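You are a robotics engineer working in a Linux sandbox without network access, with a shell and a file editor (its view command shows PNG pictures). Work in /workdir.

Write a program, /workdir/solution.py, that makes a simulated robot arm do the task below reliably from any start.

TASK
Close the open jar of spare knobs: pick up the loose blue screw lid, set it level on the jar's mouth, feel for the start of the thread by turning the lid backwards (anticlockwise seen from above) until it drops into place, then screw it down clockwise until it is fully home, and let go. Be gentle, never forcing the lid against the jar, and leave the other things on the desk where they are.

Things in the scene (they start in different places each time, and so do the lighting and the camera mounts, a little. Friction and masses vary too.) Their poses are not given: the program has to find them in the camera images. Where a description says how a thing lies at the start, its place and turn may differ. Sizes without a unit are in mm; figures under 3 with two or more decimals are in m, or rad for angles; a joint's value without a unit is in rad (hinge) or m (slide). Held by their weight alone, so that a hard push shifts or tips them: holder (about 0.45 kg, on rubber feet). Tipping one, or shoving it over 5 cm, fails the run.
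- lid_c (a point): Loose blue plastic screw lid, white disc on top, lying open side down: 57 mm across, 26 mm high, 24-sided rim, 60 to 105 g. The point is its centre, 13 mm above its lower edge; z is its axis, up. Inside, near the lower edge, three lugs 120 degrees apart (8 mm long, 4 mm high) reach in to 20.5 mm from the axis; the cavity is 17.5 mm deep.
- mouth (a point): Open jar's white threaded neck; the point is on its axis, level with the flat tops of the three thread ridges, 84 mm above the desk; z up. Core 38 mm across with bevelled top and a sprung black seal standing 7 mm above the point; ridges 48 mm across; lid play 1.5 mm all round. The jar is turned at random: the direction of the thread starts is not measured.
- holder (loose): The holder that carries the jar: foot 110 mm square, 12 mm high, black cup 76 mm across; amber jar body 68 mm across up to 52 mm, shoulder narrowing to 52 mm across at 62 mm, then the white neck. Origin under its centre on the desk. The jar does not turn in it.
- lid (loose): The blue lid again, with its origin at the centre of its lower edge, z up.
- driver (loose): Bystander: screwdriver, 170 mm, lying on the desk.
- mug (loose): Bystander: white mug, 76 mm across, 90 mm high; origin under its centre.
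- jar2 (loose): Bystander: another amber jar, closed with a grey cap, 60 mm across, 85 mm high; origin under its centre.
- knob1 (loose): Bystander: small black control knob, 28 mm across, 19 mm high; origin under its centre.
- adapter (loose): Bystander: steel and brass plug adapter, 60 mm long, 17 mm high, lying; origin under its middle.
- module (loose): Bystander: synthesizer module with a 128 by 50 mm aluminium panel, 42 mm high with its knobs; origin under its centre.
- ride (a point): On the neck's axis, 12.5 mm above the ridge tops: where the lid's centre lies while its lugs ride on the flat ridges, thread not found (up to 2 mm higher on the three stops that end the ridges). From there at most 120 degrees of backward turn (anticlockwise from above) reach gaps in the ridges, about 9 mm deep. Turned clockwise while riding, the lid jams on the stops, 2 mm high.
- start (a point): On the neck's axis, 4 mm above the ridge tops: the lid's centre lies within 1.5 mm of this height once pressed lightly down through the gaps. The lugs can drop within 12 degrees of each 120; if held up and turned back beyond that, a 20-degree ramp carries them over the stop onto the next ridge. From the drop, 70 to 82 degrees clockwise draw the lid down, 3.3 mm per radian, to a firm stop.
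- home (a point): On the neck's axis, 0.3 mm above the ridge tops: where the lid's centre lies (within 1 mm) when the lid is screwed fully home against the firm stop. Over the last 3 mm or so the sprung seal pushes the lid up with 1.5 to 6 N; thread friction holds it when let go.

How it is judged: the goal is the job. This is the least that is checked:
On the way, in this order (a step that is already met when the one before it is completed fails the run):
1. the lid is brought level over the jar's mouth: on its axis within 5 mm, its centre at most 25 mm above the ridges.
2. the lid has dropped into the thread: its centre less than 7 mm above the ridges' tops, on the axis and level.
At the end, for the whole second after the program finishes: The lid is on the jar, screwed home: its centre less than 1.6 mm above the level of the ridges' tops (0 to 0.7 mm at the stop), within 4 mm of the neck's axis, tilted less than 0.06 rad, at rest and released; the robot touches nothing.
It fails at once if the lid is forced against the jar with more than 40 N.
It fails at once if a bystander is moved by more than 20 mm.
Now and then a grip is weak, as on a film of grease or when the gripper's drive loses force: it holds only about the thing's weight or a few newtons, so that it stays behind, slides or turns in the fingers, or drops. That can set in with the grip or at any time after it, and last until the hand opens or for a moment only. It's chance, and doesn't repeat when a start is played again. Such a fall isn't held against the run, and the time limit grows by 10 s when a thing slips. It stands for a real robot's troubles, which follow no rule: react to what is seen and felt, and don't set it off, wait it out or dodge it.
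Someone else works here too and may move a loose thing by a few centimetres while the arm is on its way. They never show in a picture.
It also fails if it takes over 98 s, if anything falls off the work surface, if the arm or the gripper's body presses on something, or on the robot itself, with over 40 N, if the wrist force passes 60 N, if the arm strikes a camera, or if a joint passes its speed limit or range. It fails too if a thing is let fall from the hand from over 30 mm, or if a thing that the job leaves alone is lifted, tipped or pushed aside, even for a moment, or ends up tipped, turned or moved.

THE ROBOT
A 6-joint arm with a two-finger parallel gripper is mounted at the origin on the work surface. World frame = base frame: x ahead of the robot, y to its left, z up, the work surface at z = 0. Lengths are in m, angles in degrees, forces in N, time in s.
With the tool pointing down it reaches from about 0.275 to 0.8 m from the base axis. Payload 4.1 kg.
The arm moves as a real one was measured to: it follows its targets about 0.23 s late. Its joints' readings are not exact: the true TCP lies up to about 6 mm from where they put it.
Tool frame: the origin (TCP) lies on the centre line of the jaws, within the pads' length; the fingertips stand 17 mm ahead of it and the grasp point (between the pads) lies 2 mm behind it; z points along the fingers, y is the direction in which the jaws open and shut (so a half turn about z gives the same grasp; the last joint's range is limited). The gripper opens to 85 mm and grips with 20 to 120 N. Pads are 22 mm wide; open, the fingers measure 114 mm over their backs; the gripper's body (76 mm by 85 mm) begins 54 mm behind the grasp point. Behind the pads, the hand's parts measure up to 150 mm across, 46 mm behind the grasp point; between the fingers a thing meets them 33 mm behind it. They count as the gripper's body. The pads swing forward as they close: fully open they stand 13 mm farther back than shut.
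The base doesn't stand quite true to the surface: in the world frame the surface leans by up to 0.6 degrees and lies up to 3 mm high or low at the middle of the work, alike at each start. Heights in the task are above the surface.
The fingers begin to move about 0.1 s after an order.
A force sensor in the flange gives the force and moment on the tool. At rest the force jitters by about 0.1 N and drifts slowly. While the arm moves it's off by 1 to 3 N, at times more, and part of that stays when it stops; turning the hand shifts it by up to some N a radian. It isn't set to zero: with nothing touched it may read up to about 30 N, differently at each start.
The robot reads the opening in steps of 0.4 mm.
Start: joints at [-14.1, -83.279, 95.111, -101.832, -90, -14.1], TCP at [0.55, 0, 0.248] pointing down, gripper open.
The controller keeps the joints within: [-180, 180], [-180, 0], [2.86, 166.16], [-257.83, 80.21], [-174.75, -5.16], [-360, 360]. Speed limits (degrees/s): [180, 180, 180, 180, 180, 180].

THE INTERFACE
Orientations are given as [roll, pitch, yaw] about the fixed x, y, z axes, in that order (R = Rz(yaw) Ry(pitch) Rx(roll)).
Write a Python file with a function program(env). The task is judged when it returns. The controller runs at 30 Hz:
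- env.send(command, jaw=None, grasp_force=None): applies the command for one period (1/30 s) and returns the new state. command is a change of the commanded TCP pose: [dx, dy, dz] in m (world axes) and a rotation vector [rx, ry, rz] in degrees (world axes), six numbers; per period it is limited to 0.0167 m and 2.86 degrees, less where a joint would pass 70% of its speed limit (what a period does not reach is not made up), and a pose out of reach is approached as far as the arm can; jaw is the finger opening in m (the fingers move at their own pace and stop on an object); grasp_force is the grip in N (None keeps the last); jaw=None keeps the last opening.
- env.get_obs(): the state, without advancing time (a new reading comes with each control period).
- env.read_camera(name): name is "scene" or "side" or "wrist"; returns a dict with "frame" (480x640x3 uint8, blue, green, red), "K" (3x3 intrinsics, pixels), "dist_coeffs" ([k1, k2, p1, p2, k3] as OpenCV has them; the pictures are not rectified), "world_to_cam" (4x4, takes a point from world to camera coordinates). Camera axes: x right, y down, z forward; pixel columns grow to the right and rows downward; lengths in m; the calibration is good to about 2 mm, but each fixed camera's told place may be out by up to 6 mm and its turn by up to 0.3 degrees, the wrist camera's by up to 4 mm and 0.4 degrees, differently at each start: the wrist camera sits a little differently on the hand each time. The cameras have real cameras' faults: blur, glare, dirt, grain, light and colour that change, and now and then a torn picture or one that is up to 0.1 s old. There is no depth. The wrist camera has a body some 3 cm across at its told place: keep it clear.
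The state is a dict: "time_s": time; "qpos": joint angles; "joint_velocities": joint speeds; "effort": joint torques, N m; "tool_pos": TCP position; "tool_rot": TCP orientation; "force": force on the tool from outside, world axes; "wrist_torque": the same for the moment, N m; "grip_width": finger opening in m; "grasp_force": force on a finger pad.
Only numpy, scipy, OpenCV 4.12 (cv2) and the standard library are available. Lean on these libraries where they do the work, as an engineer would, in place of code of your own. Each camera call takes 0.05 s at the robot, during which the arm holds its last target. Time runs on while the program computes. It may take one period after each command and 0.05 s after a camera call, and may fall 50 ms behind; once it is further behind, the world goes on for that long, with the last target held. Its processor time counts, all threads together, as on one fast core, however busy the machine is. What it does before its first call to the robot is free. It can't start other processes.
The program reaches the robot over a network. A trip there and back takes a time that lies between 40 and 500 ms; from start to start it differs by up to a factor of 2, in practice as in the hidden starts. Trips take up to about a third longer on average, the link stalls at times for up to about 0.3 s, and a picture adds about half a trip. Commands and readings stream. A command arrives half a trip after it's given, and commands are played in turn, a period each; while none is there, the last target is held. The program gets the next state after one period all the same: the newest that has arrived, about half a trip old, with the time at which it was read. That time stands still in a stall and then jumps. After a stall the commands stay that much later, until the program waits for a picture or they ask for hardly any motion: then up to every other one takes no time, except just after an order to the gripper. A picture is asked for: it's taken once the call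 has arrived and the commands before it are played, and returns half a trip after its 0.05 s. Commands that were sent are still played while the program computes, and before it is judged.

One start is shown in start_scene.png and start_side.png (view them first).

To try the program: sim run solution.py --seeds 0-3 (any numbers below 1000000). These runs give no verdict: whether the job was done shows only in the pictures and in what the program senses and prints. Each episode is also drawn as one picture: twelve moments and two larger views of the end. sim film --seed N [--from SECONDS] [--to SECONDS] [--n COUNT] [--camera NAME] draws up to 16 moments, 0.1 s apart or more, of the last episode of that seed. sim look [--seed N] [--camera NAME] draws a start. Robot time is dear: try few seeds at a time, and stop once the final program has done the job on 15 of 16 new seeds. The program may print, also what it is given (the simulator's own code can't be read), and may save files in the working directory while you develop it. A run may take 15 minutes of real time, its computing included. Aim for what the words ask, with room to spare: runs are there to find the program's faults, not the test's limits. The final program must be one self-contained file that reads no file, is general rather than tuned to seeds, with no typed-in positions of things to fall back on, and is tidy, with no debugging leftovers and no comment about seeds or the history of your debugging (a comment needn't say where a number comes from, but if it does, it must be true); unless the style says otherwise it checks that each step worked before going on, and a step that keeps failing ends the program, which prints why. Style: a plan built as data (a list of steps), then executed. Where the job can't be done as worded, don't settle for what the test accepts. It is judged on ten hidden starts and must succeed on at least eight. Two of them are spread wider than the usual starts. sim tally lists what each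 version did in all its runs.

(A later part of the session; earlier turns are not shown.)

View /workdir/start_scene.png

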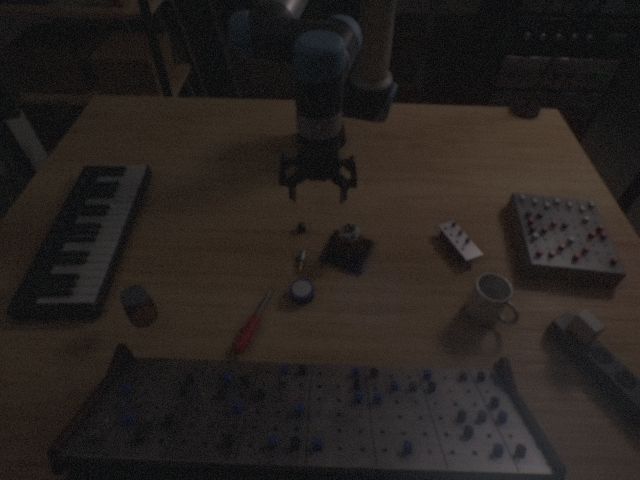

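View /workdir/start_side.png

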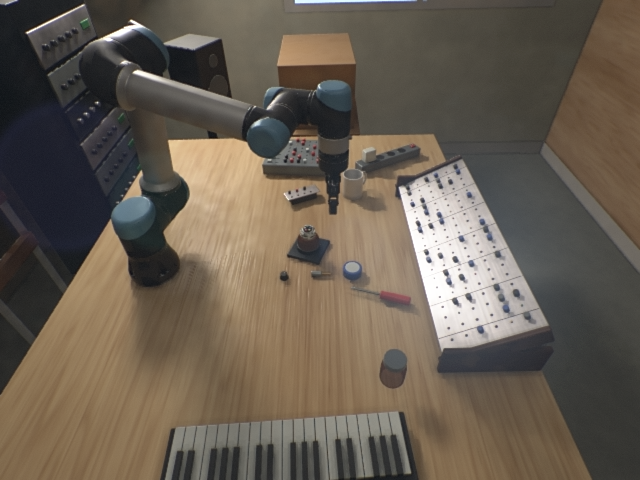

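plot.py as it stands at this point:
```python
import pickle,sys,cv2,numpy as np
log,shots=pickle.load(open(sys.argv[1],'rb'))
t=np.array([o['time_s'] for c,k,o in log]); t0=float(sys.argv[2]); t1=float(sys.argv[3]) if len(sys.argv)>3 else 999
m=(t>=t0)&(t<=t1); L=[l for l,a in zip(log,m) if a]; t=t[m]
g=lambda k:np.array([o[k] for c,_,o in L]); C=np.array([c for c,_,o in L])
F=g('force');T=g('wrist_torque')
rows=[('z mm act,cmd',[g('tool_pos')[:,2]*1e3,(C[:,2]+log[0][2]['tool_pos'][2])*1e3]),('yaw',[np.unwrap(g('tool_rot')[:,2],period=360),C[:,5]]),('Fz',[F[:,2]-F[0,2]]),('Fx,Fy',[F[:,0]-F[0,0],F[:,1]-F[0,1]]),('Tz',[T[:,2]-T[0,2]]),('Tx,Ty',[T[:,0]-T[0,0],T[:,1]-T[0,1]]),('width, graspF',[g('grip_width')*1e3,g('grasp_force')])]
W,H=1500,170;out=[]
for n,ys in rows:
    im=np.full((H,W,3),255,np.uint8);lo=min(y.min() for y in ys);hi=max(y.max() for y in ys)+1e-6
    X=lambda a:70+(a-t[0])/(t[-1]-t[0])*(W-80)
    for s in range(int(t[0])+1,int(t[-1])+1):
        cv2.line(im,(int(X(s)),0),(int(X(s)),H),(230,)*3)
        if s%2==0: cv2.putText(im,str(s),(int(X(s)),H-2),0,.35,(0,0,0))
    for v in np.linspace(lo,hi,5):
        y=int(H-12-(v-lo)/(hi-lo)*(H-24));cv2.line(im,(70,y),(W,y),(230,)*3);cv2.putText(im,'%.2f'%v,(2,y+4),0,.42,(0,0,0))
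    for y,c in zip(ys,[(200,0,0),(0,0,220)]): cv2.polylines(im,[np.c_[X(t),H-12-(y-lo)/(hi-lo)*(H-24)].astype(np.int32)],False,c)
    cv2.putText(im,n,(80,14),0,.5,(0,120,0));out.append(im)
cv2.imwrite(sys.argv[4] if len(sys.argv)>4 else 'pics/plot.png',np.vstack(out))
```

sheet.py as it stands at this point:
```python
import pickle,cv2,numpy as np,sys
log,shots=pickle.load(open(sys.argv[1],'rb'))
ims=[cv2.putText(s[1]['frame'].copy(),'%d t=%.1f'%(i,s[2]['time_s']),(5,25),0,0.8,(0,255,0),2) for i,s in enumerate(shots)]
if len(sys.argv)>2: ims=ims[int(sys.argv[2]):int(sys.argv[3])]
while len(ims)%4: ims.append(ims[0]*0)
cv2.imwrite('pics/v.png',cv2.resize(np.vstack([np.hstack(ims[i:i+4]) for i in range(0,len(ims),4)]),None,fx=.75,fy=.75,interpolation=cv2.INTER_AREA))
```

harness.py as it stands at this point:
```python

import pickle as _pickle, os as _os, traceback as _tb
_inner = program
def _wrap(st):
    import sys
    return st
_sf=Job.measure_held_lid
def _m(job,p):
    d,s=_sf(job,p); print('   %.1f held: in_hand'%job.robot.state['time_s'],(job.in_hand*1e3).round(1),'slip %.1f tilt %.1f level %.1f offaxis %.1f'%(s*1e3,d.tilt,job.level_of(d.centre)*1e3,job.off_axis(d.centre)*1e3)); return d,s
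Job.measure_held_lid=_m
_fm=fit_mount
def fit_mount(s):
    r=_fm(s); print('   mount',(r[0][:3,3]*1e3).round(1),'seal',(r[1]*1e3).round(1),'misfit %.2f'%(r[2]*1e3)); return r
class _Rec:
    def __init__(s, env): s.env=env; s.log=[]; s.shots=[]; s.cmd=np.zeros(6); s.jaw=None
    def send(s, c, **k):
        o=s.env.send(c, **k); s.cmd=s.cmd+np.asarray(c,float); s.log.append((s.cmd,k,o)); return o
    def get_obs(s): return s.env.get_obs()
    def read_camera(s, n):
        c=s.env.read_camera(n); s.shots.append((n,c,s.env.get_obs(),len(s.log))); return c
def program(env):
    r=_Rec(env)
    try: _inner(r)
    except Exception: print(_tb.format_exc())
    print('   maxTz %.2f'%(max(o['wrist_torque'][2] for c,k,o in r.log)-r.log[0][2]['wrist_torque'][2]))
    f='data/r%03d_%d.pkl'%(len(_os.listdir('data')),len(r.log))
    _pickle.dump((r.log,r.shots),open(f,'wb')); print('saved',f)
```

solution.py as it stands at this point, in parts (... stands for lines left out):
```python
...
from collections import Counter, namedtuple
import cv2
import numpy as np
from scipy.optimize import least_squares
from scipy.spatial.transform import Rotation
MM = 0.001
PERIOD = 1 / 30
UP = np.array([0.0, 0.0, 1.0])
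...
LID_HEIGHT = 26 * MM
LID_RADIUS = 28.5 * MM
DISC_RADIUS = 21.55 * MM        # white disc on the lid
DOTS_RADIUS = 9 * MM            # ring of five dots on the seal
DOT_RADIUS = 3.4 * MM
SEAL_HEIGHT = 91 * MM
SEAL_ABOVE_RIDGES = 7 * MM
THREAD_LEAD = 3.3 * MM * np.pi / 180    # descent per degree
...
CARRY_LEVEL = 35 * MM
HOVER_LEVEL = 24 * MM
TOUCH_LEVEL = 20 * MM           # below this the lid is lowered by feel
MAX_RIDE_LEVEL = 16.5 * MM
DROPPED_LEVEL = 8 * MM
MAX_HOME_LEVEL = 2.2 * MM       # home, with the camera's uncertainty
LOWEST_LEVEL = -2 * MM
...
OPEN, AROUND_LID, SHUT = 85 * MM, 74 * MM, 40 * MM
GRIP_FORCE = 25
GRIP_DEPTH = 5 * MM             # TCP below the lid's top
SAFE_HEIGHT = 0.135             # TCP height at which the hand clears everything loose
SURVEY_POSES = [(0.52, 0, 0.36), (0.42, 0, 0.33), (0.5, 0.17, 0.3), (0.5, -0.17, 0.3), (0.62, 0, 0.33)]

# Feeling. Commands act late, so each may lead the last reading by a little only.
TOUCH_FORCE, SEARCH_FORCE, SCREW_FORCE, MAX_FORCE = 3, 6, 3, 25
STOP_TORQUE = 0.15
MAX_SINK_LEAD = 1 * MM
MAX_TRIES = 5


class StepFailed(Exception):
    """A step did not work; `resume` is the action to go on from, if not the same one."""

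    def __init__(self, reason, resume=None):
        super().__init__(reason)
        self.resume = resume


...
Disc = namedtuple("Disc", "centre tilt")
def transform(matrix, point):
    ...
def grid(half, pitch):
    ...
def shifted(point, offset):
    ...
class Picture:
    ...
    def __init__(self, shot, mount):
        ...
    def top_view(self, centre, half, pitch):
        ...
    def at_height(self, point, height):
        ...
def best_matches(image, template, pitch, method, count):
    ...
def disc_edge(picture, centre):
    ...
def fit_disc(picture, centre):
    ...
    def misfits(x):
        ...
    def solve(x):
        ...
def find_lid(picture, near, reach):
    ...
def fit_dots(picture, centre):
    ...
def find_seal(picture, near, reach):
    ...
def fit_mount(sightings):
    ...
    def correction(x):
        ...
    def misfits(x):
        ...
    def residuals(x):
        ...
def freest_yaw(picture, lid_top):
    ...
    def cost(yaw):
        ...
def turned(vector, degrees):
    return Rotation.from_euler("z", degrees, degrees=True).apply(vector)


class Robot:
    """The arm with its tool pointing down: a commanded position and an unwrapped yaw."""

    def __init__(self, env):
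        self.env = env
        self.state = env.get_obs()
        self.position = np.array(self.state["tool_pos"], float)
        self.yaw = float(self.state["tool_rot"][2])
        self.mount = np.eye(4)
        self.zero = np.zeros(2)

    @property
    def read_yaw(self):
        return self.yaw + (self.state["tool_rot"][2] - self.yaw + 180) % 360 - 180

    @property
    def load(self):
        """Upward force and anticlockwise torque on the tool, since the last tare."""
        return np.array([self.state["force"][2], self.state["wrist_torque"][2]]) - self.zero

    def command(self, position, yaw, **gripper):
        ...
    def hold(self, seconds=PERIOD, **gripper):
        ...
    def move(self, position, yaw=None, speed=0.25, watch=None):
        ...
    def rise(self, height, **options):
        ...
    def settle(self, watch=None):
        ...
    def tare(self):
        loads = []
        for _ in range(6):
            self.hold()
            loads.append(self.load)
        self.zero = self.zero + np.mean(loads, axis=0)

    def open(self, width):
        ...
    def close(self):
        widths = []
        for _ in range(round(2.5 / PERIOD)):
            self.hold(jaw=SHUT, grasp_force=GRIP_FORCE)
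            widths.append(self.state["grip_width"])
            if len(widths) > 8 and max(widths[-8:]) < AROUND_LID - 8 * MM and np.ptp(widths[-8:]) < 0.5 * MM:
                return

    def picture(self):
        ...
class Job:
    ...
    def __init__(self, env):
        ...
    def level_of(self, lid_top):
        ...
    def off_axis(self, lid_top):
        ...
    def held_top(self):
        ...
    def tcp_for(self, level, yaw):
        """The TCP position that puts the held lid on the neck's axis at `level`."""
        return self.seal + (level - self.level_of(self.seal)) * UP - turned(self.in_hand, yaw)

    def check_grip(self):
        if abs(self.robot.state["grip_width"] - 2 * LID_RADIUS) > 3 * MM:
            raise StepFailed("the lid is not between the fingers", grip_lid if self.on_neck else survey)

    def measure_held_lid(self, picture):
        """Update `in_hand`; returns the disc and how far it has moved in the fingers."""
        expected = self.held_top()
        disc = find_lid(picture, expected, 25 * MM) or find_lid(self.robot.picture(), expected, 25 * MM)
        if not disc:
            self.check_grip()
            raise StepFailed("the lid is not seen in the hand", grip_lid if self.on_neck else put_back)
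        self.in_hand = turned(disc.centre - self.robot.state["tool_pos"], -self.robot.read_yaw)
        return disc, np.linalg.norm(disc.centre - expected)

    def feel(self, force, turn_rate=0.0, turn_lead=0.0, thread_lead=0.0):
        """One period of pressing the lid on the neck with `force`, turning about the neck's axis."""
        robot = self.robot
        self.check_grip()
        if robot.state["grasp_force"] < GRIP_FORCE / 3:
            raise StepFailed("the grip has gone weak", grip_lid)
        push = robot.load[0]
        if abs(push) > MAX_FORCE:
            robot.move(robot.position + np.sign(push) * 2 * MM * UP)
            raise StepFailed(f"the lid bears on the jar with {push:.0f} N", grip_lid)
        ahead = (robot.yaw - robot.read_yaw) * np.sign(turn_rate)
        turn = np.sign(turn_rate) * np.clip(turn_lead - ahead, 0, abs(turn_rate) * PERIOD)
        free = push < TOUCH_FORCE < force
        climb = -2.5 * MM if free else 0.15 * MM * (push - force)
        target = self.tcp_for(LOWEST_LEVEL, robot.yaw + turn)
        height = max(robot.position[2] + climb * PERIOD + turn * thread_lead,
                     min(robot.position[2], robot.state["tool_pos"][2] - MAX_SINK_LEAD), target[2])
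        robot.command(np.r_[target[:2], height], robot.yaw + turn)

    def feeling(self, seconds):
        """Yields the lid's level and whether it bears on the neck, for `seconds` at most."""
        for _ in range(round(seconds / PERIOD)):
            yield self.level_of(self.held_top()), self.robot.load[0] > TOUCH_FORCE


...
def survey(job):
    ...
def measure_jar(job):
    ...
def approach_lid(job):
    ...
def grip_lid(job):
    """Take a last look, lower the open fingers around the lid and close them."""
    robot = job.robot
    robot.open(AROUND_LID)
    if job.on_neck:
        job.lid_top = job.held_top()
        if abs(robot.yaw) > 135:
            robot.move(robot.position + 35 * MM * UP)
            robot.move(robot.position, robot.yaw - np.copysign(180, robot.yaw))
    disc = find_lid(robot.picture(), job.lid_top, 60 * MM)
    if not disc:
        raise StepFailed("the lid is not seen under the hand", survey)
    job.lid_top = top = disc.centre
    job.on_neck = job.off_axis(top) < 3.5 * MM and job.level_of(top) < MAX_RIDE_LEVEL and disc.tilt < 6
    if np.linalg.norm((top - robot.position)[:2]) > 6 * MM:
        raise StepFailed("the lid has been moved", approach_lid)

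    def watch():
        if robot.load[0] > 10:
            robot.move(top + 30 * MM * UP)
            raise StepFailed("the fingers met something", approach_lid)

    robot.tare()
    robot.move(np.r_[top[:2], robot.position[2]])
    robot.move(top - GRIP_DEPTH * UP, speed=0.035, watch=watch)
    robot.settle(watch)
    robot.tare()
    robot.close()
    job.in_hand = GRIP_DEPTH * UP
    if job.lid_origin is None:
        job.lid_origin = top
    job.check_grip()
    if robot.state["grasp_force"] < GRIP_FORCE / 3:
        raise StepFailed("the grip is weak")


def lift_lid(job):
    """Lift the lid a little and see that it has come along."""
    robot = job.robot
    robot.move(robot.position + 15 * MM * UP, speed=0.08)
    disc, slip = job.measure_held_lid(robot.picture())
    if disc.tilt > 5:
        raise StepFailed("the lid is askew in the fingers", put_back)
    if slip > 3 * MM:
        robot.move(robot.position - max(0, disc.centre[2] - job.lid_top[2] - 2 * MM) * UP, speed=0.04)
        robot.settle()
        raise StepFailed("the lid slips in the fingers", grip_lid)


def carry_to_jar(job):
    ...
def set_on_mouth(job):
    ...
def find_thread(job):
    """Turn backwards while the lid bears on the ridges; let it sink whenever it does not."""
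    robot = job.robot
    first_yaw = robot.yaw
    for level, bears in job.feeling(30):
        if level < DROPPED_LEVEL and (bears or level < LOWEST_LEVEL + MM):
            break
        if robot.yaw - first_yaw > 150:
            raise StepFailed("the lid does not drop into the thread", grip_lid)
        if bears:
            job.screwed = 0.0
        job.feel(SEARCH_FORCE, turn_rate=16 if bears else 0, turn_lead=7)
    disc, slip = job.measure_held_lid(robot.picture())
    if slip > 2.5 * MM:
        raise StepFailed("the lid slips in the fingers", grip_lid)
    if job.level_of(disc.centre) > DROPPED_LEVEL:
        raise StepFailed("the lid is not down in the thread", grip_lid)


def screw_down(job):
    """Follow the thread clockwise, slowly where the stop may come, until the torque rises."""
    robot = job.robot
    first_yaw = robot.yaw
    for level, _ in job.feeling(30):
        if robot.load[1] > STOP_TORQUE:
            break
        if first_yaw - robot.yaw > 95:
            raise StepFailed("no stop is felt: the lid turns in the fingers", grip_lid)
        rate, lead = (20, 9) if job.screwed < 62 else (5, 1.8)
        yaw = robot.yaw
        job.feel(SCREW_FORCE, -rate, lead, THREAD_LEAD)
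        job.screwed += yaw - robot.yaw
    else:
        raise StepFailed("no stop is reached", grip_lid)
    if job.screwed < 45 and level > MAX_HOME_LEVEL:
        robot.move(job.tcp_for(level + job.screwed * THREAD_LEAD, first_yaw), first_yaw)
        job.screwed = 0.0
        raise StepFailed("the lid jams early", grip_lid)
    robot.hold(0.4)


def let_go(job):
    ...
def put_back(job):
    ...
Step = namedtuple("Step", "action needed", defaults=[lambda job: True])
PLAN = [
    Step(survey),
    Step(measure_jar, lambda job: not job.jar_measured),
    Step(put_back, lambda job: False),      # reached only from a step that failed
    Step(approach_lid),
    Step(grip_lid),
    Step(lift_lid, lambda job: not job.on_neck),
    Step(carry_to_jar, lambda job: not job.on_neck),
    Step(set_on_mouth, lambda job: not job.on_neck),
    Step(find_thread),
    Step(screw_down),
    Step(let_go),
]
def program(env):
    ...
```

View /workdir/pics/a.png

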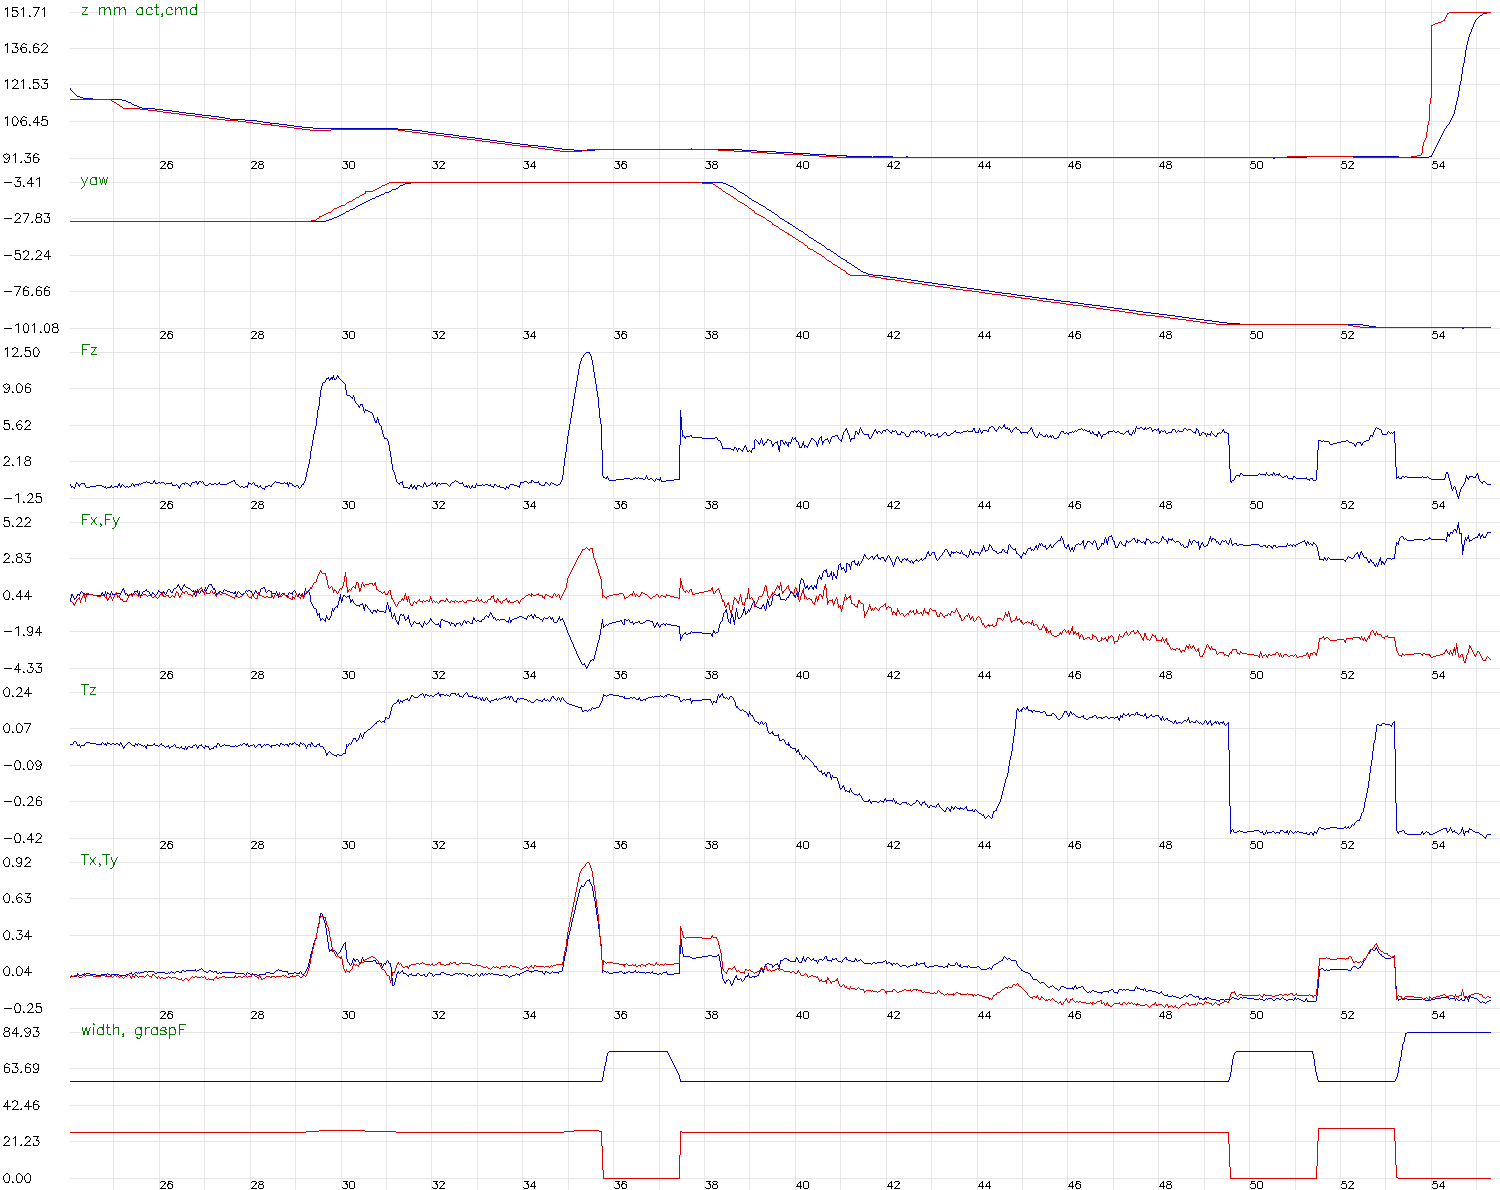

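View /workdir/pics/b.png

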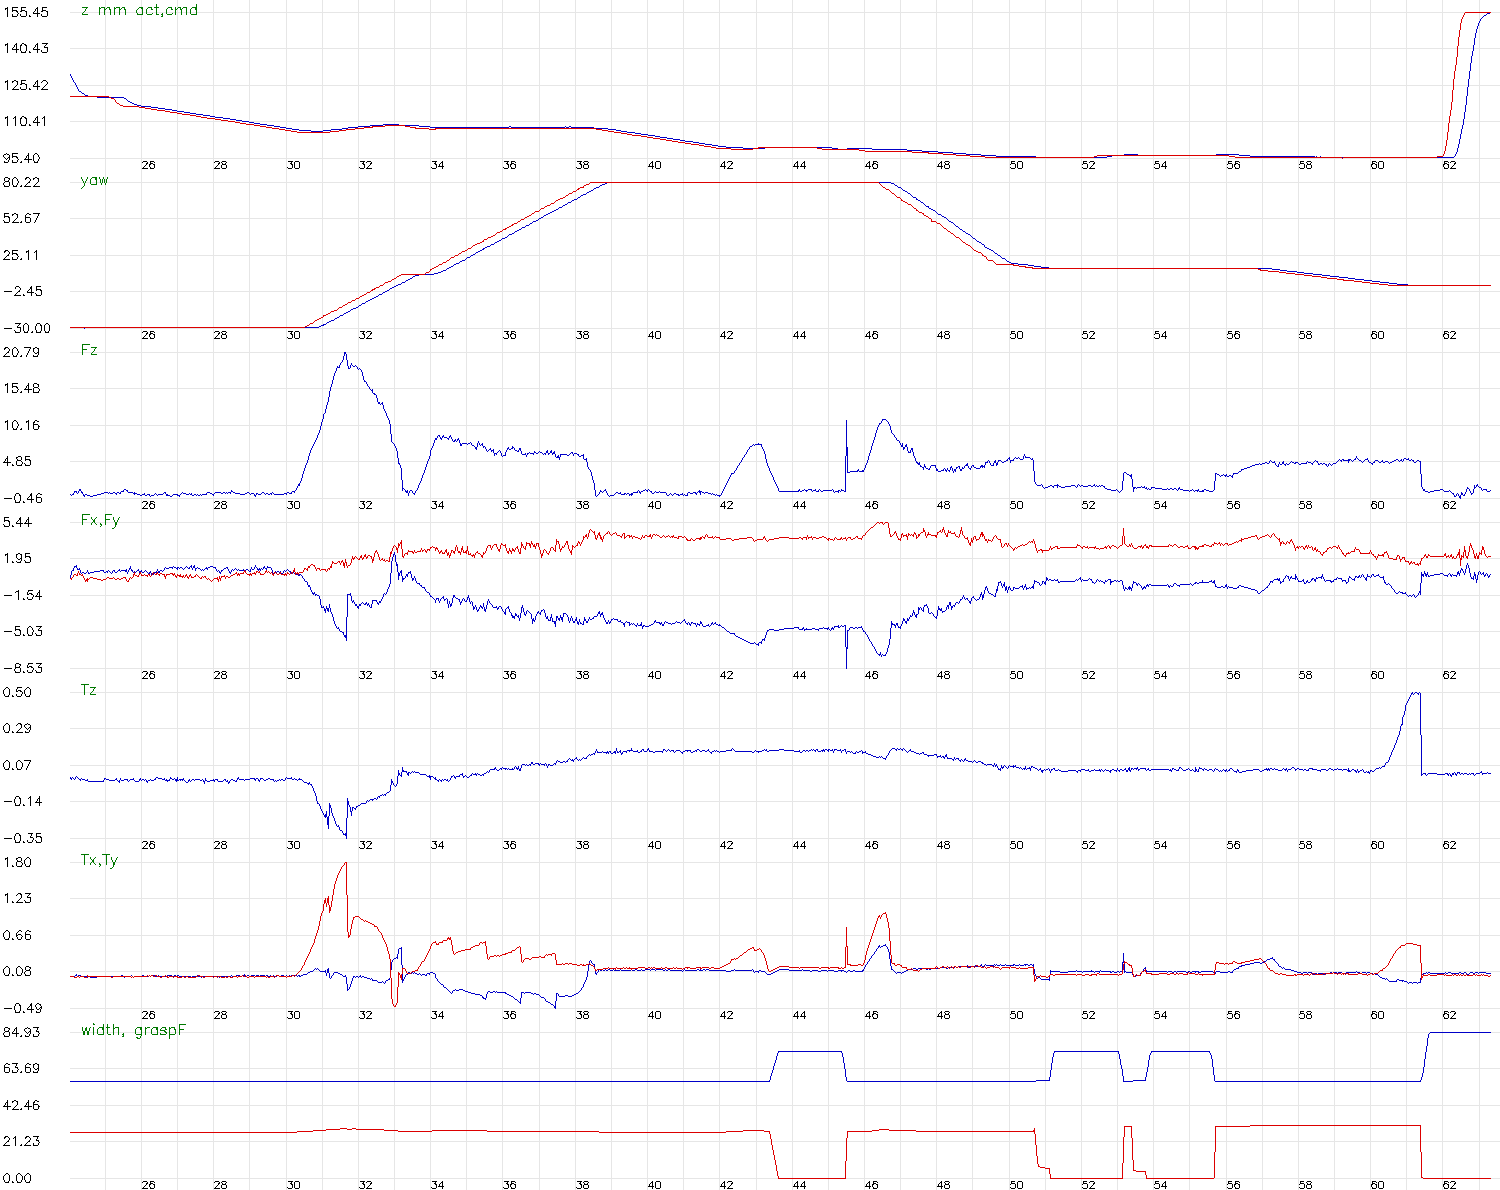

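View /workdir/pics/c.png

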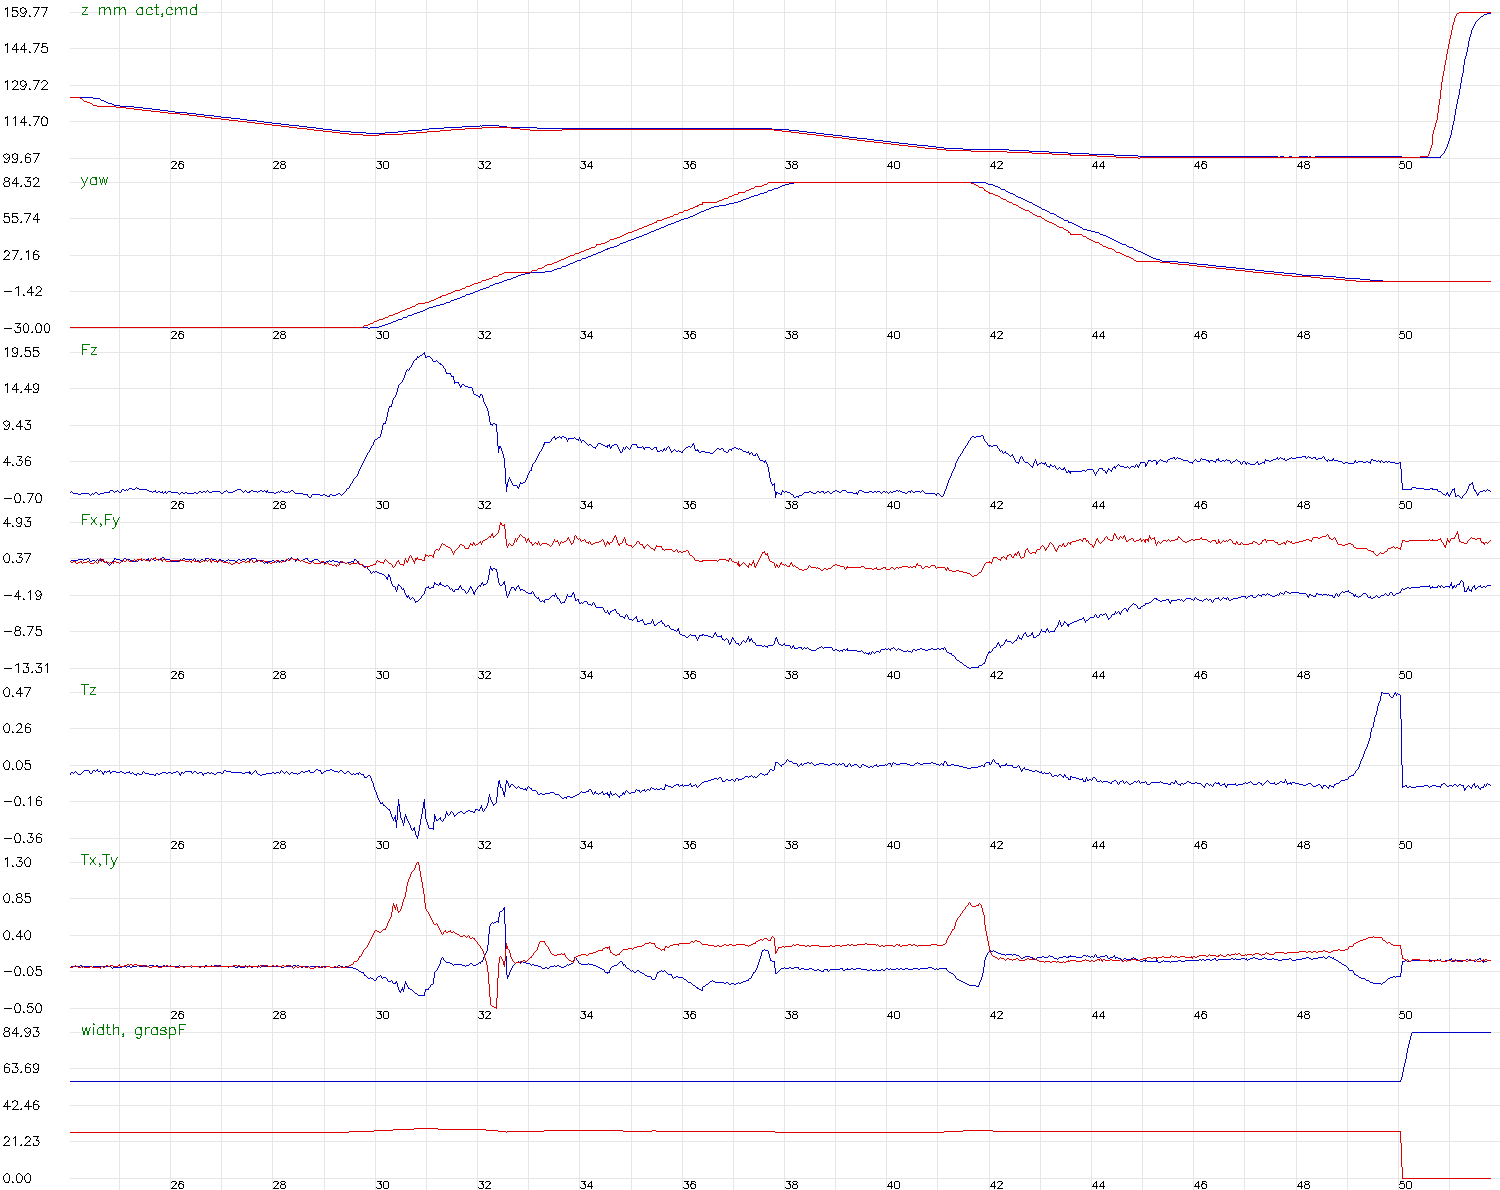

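```bash
cd /workdir; cat > t4.py <<'E'
import pickle,glob,numpy as np
np.set_printoptions(precision=2,suppress=True,linewidth=170)
for f in sorted(glob.glob('data/r*.pkl')):
    log,shots=pickle.load(open(f,'rb'))
    print(f,[(round(s[2]['tool_rot'][2]),round(float(s[2]['force'][2]),1),round(float(s[2]['wrist_torque'][2]),2)) for s in shots[:6]])
E
python3 t4.py; python3 plot.py data/r007_*.pkl 0 20 pics/a.png; python3 sheet.py data/r007_*.pkl
```

View /workdir/pics/a.png

View /workdir/pics/v.png

```text
data/r002.pkl [(0, -9.0, -0.0), (-90, -7.9, 0.05), (-30, -8.4, 0.01), (30, -8.5, -0.01), (90, -8.4, 0.02), (150, -8.0, 0.06)]
data/r003.pkl [(0, -0.1, 0.0), (90, 0.4, 0.01), (0, 0.5, 0.01), (-90, -0.3, 0.02), (-90, -0.2, 0.02), (-90, 0.1, 0.03)]
data/r004.pkl [(0, -8.9, 0.0), (90, -8.0, 0.02), (0, -8.6, 0.0), (-90, -8.6, 0.06), (-90, -8.4, 0.06), (-90, -8.2, 0.05)]
data/r005_1208.pkl [(0, -2.1, -0.04), (90, -1.8, -0.02), (0, -1.9, -0.03), (-90, -2.1, 0.01), (0, -2.0, -0.05), (0, -1.8, -0.04)]
data/r006_1470.pkl [(0, 1.0, -0.27), (90, 1.1, -0.13), (0, 0.6, -0.27), (-90, 0.8, 0.02), (0, 0.9, -0.27), (0, 1.2, -0.26)]
data/r007_1540.pkl [(0, -1.6, 0.13), (90, -0.8, 0.39), (0, -1.5, 0.11), (-90, -1.0, -0.49), (0, -1.4, 0.14), (0, -1.2, 0.13)]
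data/r008_1737.pkl [(0, 0.6, -0.06), (90, 0.9, 0.07), (0, 1.3, -0.07), (-90, 0.3, -0.09), (0, 0.9, -0.07), (-20, 0.4, -0.1)]
```

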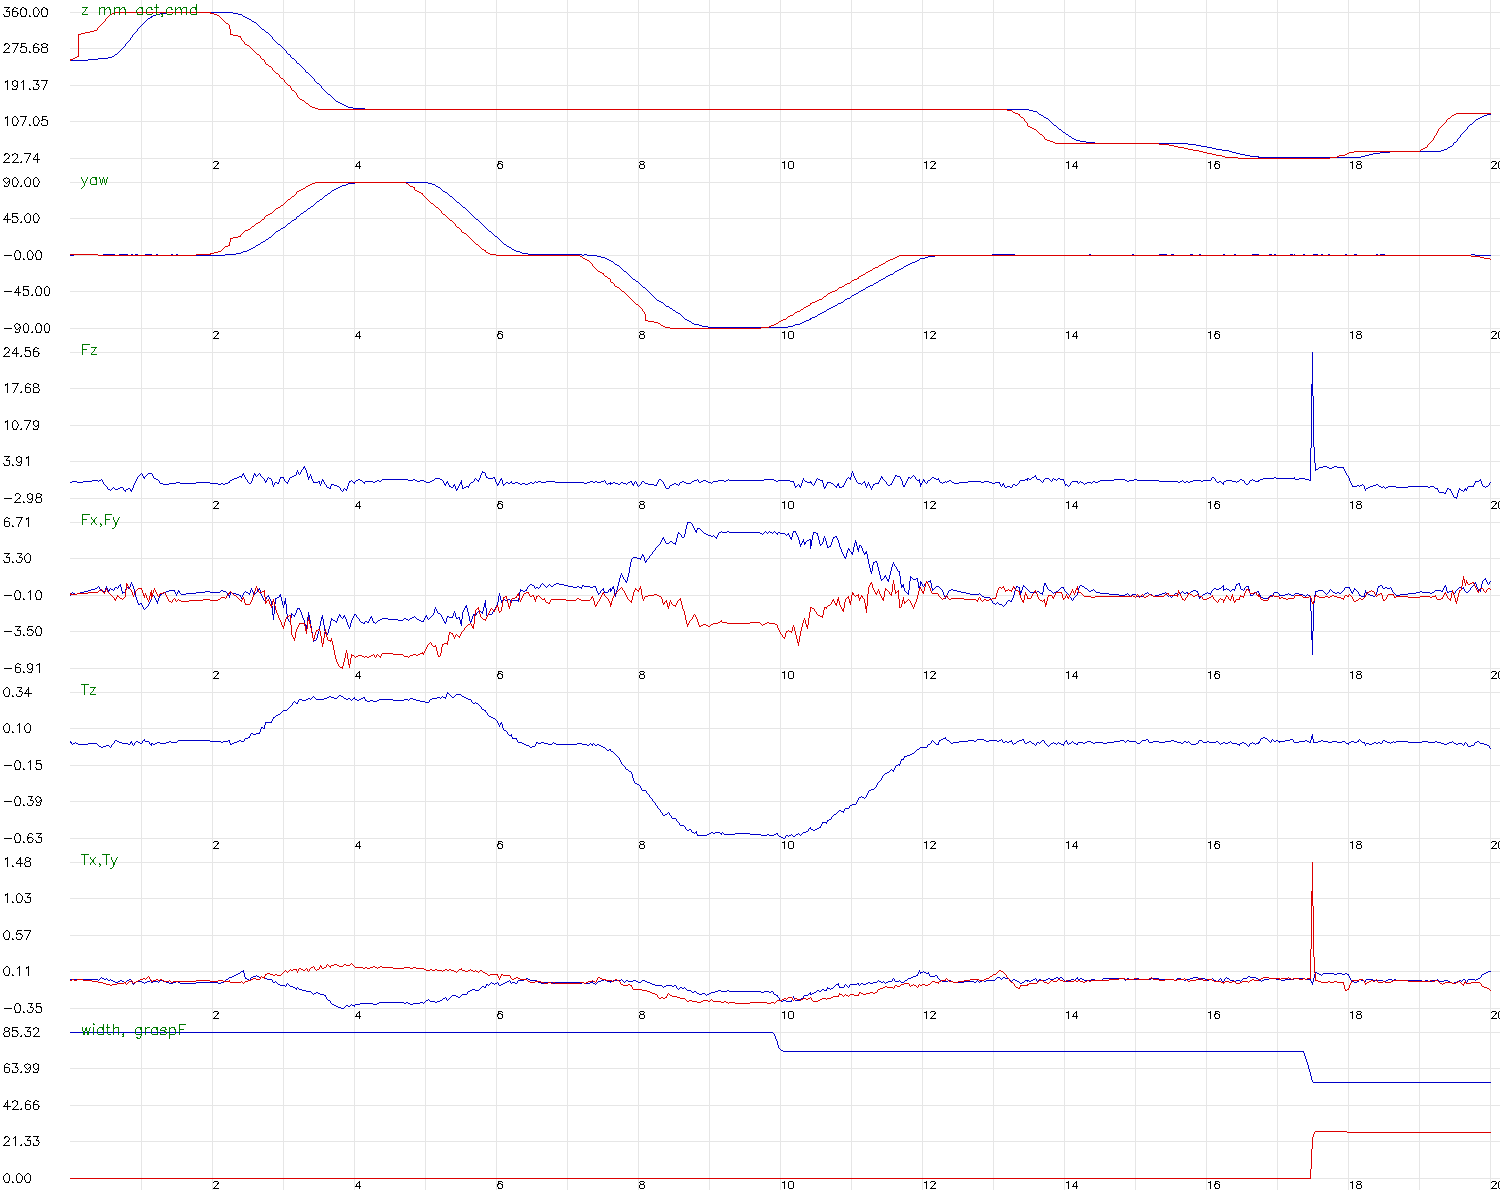

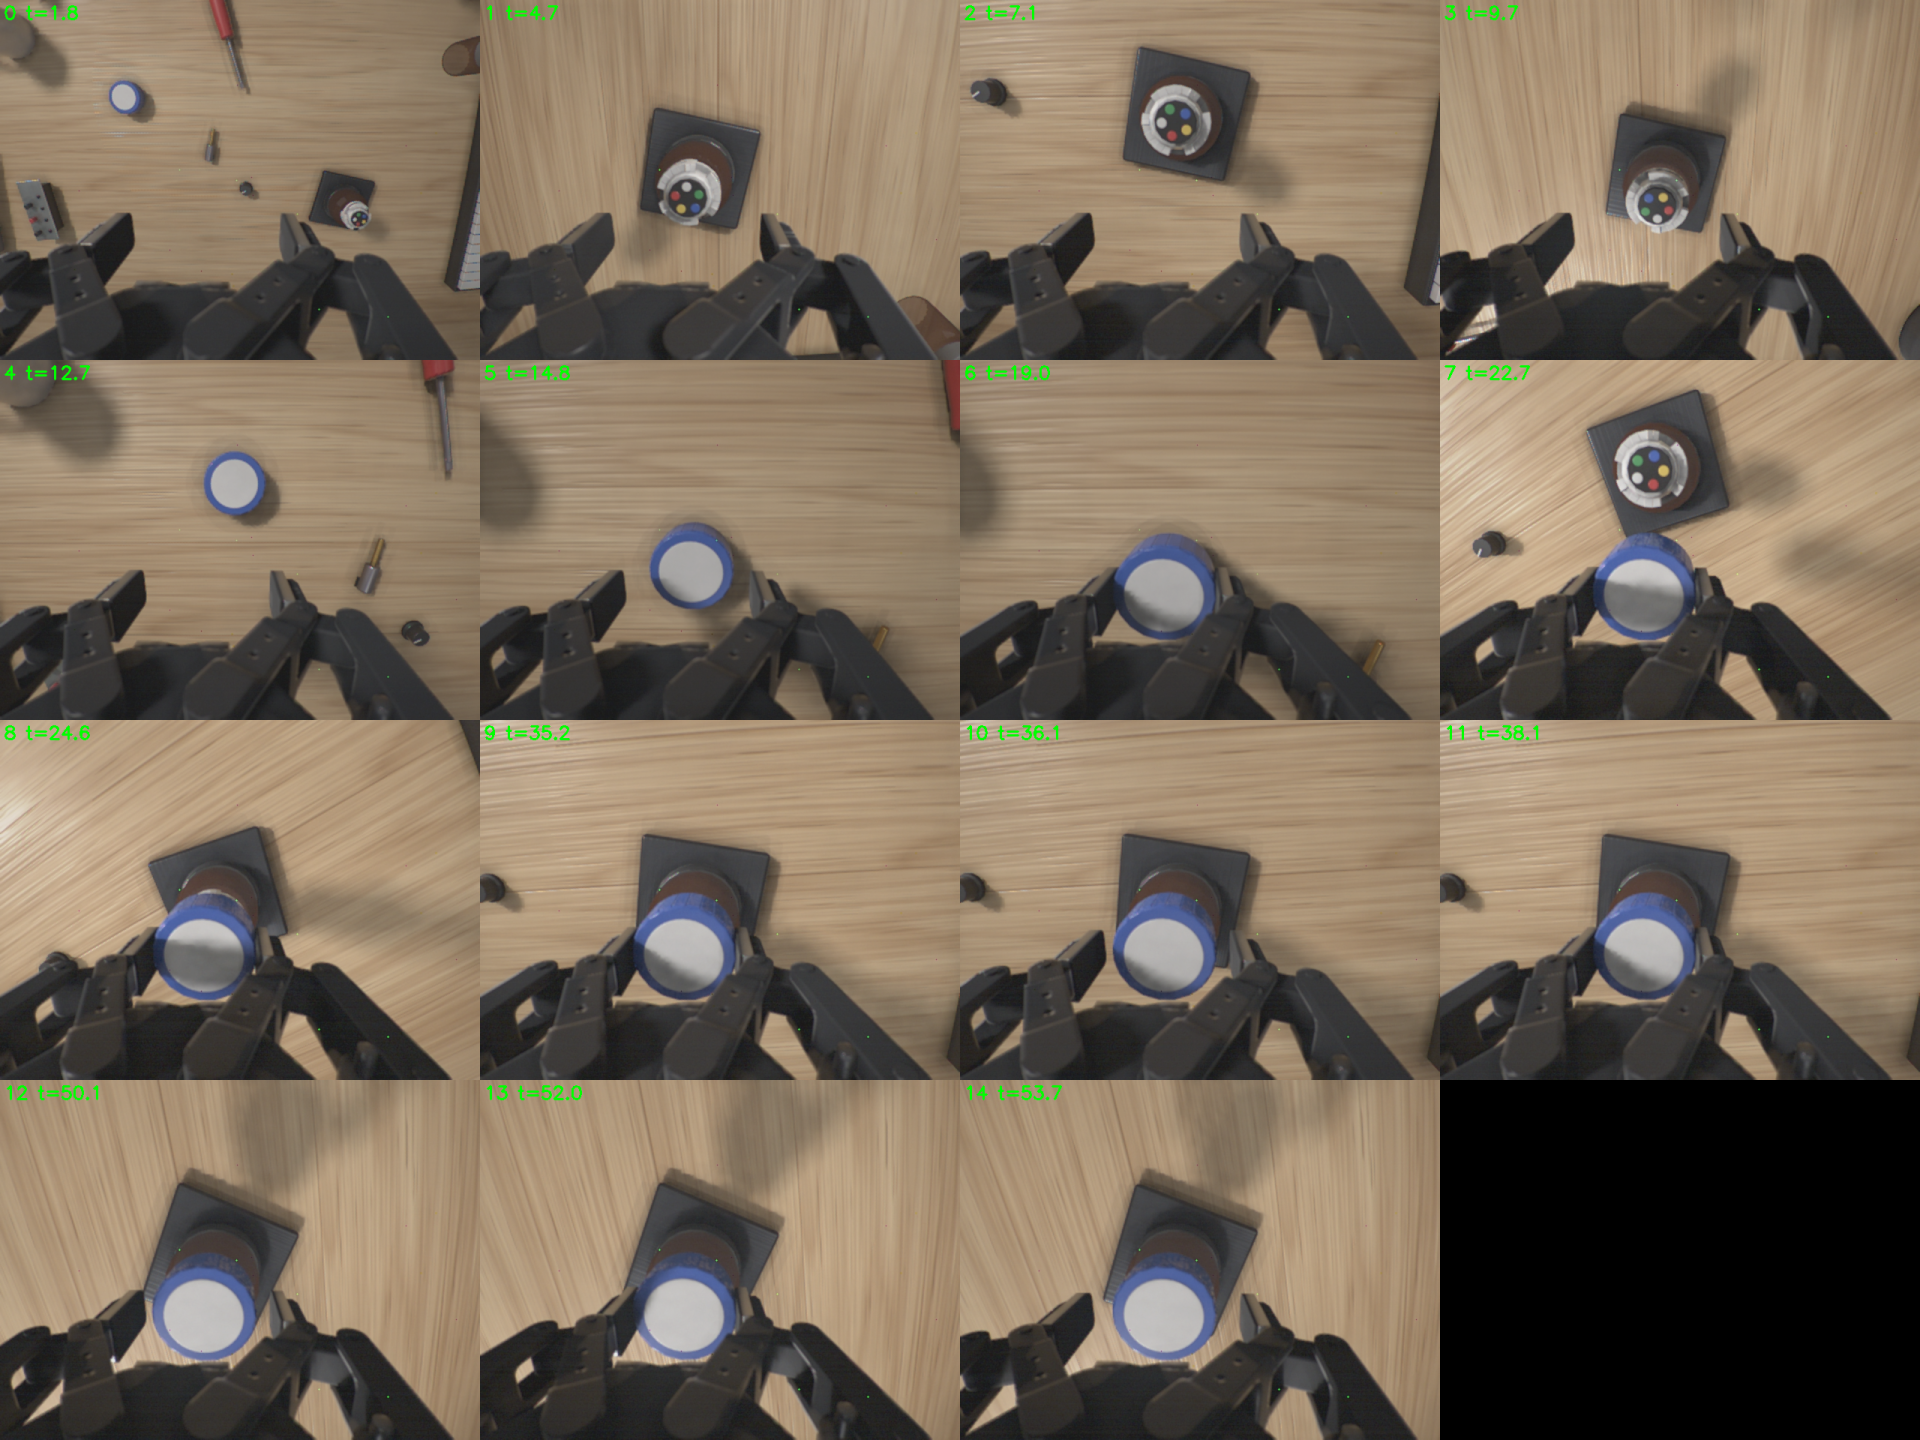

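```bash
cd /workdir; python3 - <<'E'
s=open('solution.py').read()
def rep(a,b):
    global s
    assert s.count(a)==1,a
    s=s.replace(a,b)
rep("STOP_TORQUE = 0.15\n","")
rep("MAX_SINK_LEAD = 1 * MM\n",'''MAX_SINK_LEAD = 1 * MM
# Screwing, by degrees turned since the drop: rate (degrees/s), lead (degrees), and the rise of
# torque (N m) that counts as the stop. The last stage is for a lid that has turned in the fingers.
Stage = namedtuple("Stage", "until rate lead stop_torque")
SCREW_STAGES = [Stage(65, 20, 9, 0.25), Stage(86, 4, 1.3, 0.12), Stage(np.inf, 8, 2.8, 0.12)]
''')
rep("        self.zero = np.zeros(2)\n","        self.zero = 0.0\n")
rep('''    def load(self):
        """Upward force and anticlockwise torque on the tool, since the last tare."""
        return np.array([self.state["force"][2], self.state["wrist_torque"][2]]) - self.zero
''','''    def push(self):
        """Upward force on the tool, since the last tare."""
        return self.state["force"][2] - self.zero
''')
rep('''        loads = []
        for _ in range(6):
            self.hold()
            loads.append(self.load)
        self.zero = self.zero + np.mean(loads, axis=0)
''','''        pushes = []
        for _ in range(6):
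            self.hold()
            pushes.append(self.push)
        self.zero += np.mean(pushes)
''')
s=s.replace("robot.load[0]","robot.push")
rep('''        widths = []
        for _ in range(round(2.5 / PERIOD)):
            self.hold(jaw=SHUT, grasp_force=GRIP_FORCE)
            widths.append(self.state["grip_width"])
            if len(widths) > 8 and max(widths[-8:]) < AROUND_LID - 8 * MM and np.ptp(widths[-8:]) < 0.5 * MM:
                return
''','''        """Bring the fingers softly up to the lid, then grip and wait for them to stop."""
        for width in np.arange(2 * LID_RADIUS + 5 * MM, 2 * LID_RADIUS - 4 * MM, -0.6 * MM):
            self.hold(jaw=width, grasp_force=GRIP_FORCE)
        widths = []
        for _ in range(round(2 / PERIOD)):
            self.hold(jaw=SHUT)
            widths.append(self.state["grip_width"])
            if len(widths) > 12 and widths[-8] < 2 * LID_RADIUS + 3 * MM and np.ptp(widths[-8:]) < 0.5 * MM:
                return
''')
rep('''    def measure_held_lid''','''    def check_grip_force(self, resume):
        self.check_grip()
        if self.robot.state["grasp_force"] < GRIP_FORCE / 2:
            raise StepFailed("the grip is weak", resume)

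    def measure_held_lid''')
rep('''        self.check_grip()
        if robot.state["grasp_force"] < GRIP_FORCE / 3:
            raise StepFailed("the grip has gone weak", grip_lid)
''','''        self.check_grip_force(grip_lid)
''')
rep('''    job.check_grip()
    if robot.state["grasp_force"] < GRIP_FORCE / 3:
        raise StepFailed("the grip is weak")
''','''    job.check_grip_force(grip_lid)
''')
rep('''    if slip > 3 * MM:
        robot.move(robot.position - max(0, disc.centre[2] - job.lid_top[2] - 2 * MM) * UP, speed=0.04)
        robot.settle()
        raise StepFailed("the lid slips in the fingers", grip_lid)
''','''    if slip > 3 * MM:
        raise StepFailed("the lid slips in the fingers", put_back)
    job.check_grip_force(put_back)
''')
rep('''    first_yaw = robot.yaw
    for level, bears in job.feeling(30):''','''    first_yaw, pace = robot.yaw, 0.3
    for level, bears in job.feeling(35):''')
rep('''        job.feel(SEARCH_FORCE, turn_rate=16 if bears else 0, turn_lead=7)
''','''        # The ramps lift the lid: ease off at once when the force builds, and pick up again slowly.
        pace = min(pace + PERIOD / 1.5, np.clip((13 - robot.push) / 5, 0.25, 1))
        job.feel(SEARCH_FORCE, turn_rate=17 * pace if bears else 0, turn_lead=7)
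''')
a=s.index("    first_yaw = robot.yaw\n    for level, _ in");b=s.index("    else:\n        raise StepFailed(\"no stop is reached\"")
s=s[:a]+'''    first_yaw, screwed_before = robot.yaw, job.screwed
    readings = []
    for level, _ in job.feeling(35):
        stage = next(stage for stage in SCREW_STAGES if job.screwed < stage.until)
        # The sensor's zero wanders as the hand turns, so compare with the last few degrees only.
        readings.append((robot.read_yaw, robot.state["wrist_torque"][2]))
        recent = [torque for yaw, torque in readings if yaw < robot.read_yaw + 5]
        if np.mean(recent[-2:]) - np.percentile(recent, 30) > stage.stop_torque:
            break
        if first_yaw - robot.yaw > 92:
            raise StepFailed("no stop is felt: the lid turns in the fingers", grip_lid)
        job.feel(SCREW_FORCE, -stage.rate, stage.lead, THREAD_LEAD)
        job.screwed = screwed_before + first_yaw - robot.yaw
'''+s[b:]
rep('''level + job.screwed * THREAD_LEAD, first_yaw)''','''level + (first_yaw - robot.yaw) * THREAD_LEAD, first_yaw)''')
open('solution.py','w').write(s)
h=open('harness.py').read()
h=h.replace("""print('   maxTz %.2f'%(max(o['wrist_torque'][2] for c,k,o in r.log)-r.log[0][2]['wrist_torque'][2]))""","""T=np.array([o['wrist_torque'][2] for c,k,o in r.log][-150:]); print('   stop torque %.2f'%(T.max()-T[-1]))""")
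open('harness.py','w').write(h)
E
cat solution.py harness.py > dev.py; sim run dev.py --seeds 5,6,8,9,10,11
```

```text
seed 5: ran (47.67 s, 0.09 s of it while the program computed)
  peaks (forces smoothed over 0.04 s; joint_speed as a share of its limit): {'wrist_N': 12.59, 'joint_speed': 0.49}
  printed:
       mount [ 2.6 -2.2 -0.6] seal [ 404.  -226.8   90.4] misfit 0.07
       19.1 held: in_hand [-0.1  0.1  5. ] slip 0.1 tilt 0.3 level -54.2 offaxis 462.1
       22.7 held: in_hand [-0.2 -0.2  4.9] slip 0.3 tilt 1.3 level 34.9 offaxis 65.1
       24.7 held: in_hand [-0.2  0.1  4.7] slip 0.3 tilt 1.1 level 24.1 offaxis 0.3
       35.9 held: in_hand [0.1 0.  5.1] slip 0.5 tilt 1.8 level 3.6 offaxis 0.3
    The lid is home: seen 0.6 mm above the ridges, tilted 0.2 degrees.
       stop torque 0.45
    saved data/r009_1300.pkl
seed 6: ran (56.75 s, 0.09 s of it while the program computed)
  peaks (forces smoothed over 0.04 s; joint_speed as a share of its limit): {'wrist_N': 13.51, 'joint_speed': 0.54}
  printed:
       mount [2.5 0.6 0.2] seal [614.2 233.   99.4] misfit 0.17
       18.8 held: in_hand [0.3 0.  5.2] slip 0.4 tilt 0.6 level -59.5 offaxis 309.5
       22.1 held: in_hand [-0.   0.1  4.7] slip 0.6 tilt 0.5 level 34.4 offaxis 65.2
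       24.0 held: in_hand [ 0.1 -0.   4.6] slip 0.2 tilt 0.3 level 24.2 offaxis 0.2
       44.7 held: in_hand [0.4 0.  4.4] slip 0.3 tilt 1.3 level 2.5 offaxis 0.3
    The lid is home: seen -0.1 mm above the ridges, tilted 0.4 degrees.
       stop torque 0.48
    saved data/r012_1573.pkl
seed 8: ran (48.91 s, 0.11 s of it while the program computed)
  peaks (forces smoothed over 0.04 s; joint_speed as a share of its limit): {'wrist_N': 10.91, 'joint_speed': 0.57}; upsets: ['lid was moved 16 mm at 10.6 s']
  printed:
       mount [0.4 1.  0.3] seal [471.  219.2  95.2] misfit 0.05
       19.0 held: in_hand [0.2 0.4 5.1] slip 0.4 tilt 1.2 level -57.2 offaxis 312.6
       22.6 held: in_hand [-0.1  0.4  4.8] slip 0.4 tilt 1.4 level 34.6 offaxis 65.3
       24.6 held: in_hand [-0.   0.4  4.7] slip 0.2 tilt 1.2 level 24.1 offaxis 0.1
       37.0 held: in_hand [0.4 0.3 5. ] slip 0.5 tilt 2.1 level 3.1 offaxis 0.5
    The lid is home: seen 0.0 mm above the ridges, tilted 0.6 degrees.
       stop torque 0.46
    saved data/r010_1339.pkl
seed 9: ran (48.97 s, 0.09 s of it while the program computed)
  peaks (forces smoothed over 0.04 s; joint_speed as a share of its limit): {'wrist_N': 12.8, 'joint_speed': 0.47}; upsets: ['lid was moved 22 mm at 9.6 s']
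  printed:
       mount [3.1 0.2 0.1] seal [446.4 -26.2  94. ] misfit 0.05
       18.2 held: in_hand [-0.2  0.2  4.9] slip 0.3 tilt 0.8 level -56.3 offaxis 206.0
       21.1 held: in_hand [-0.3  0.1  4.9] slip 0.1 tilt 0.9 level 35.0 offaxis 65.0
       23.0 held: in_hand [-0.2  0.2  4.8] slip 0.2 tilt 1.0 level 24.1 offaxis 0.1
       37.7 held: in_hand [0.  0.1 4.8] slip 0.2 tilt 0.8 level 2.7 offaxis 0.3
    The lid is home: seen -0.0 mm above the ridges, tilted 0.5 degrees.
       stop torque 0.40
    saved data/r011_1352.pkl
seed 10: ran (48.31 s, 0.09 s of it while the program computed)
  peaks (forces smoothed over 0.04 s; joint_speed as a share of its limit): {'wrist_N': 9.66, 'joint_speed': 0.5}
  printed:
       mount [-0.9  2.3  0.6] seal [566.2 125.5  92.8] misfit 0.04
       18.2 held: in_hand [-0.8  0.1  2.7] slip 2.5 tilt 0.1 level -59.6 offaxis 372.5
       21.7 held: in_hand [-0.9  0.1  2.7] slip 0.1 tilt 0.3 level 35.0 offaxis 64.9
       23.6 held: in_hand [-0.7 -0.   2.5] slip 0.3 tilt 0.2 level 24.1 offaxis 0.2
       37.1 held: in_hand [-0.6  0.   2.4] slip 0.2 tilt 1.0 level 3.2 offaxis 0.2
    The lid is home: seen 0.7 mm above the ridges, tilted 0.9 degrees.
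       stop torque 0.44
    saved data/r013_1331.pkl
seed 11: ran (53.38 s, 0.08 s of it while the program computed)
  peaks (forces smoothed over 0.04 s; joint_speed as a share of its limit): {'wrist_N': 13.31, 'joint_speed': 0.57}
  printed:
       mount [2.7 3.  0.8] seal [596.4 160.   93.6] misfit 0.05
       18.2 held: in_hand [-0.2  0.4  4.7] slip 0.6 tilt 1.2 level -59.5 offaxis 227.4
       21.1 held: in_hand [0.1 0.5 5. ] slip 0.5 tilt 0.8 level 35.3 offaxis 64.7
       23.1 held: in_hand [0.  0.4 4.7] slip 0.3 tilt 1.0 level 23.9 offaxis 0.2
       42.3 held: in_hand [0.2 0.2 4.6] slip 0.3 tilt 0.6 level 2.9 offaxis 0.2
    The lid is home: seen -0.0 mm above the ridges, tilted 1.4 degrees.
       stop torque 0.46
    saved data/r014_1475.pkl
seed 5 drawn, picture: /workdir/pics/film_16_5.png
seed 6 drawn, picture: /workdir/pics/film_16_6.png
seed 8 drawn, picture: /workdir/pics/film_16_8.png
seed 9 drawn, picture: /workdir/pics/film_16_9.png
seed 10 drawn, picture: /workdir/pics/film_16_10.png
seed 11 drawn, picture: /workdir/pics/film_16_11.png
6 run
```

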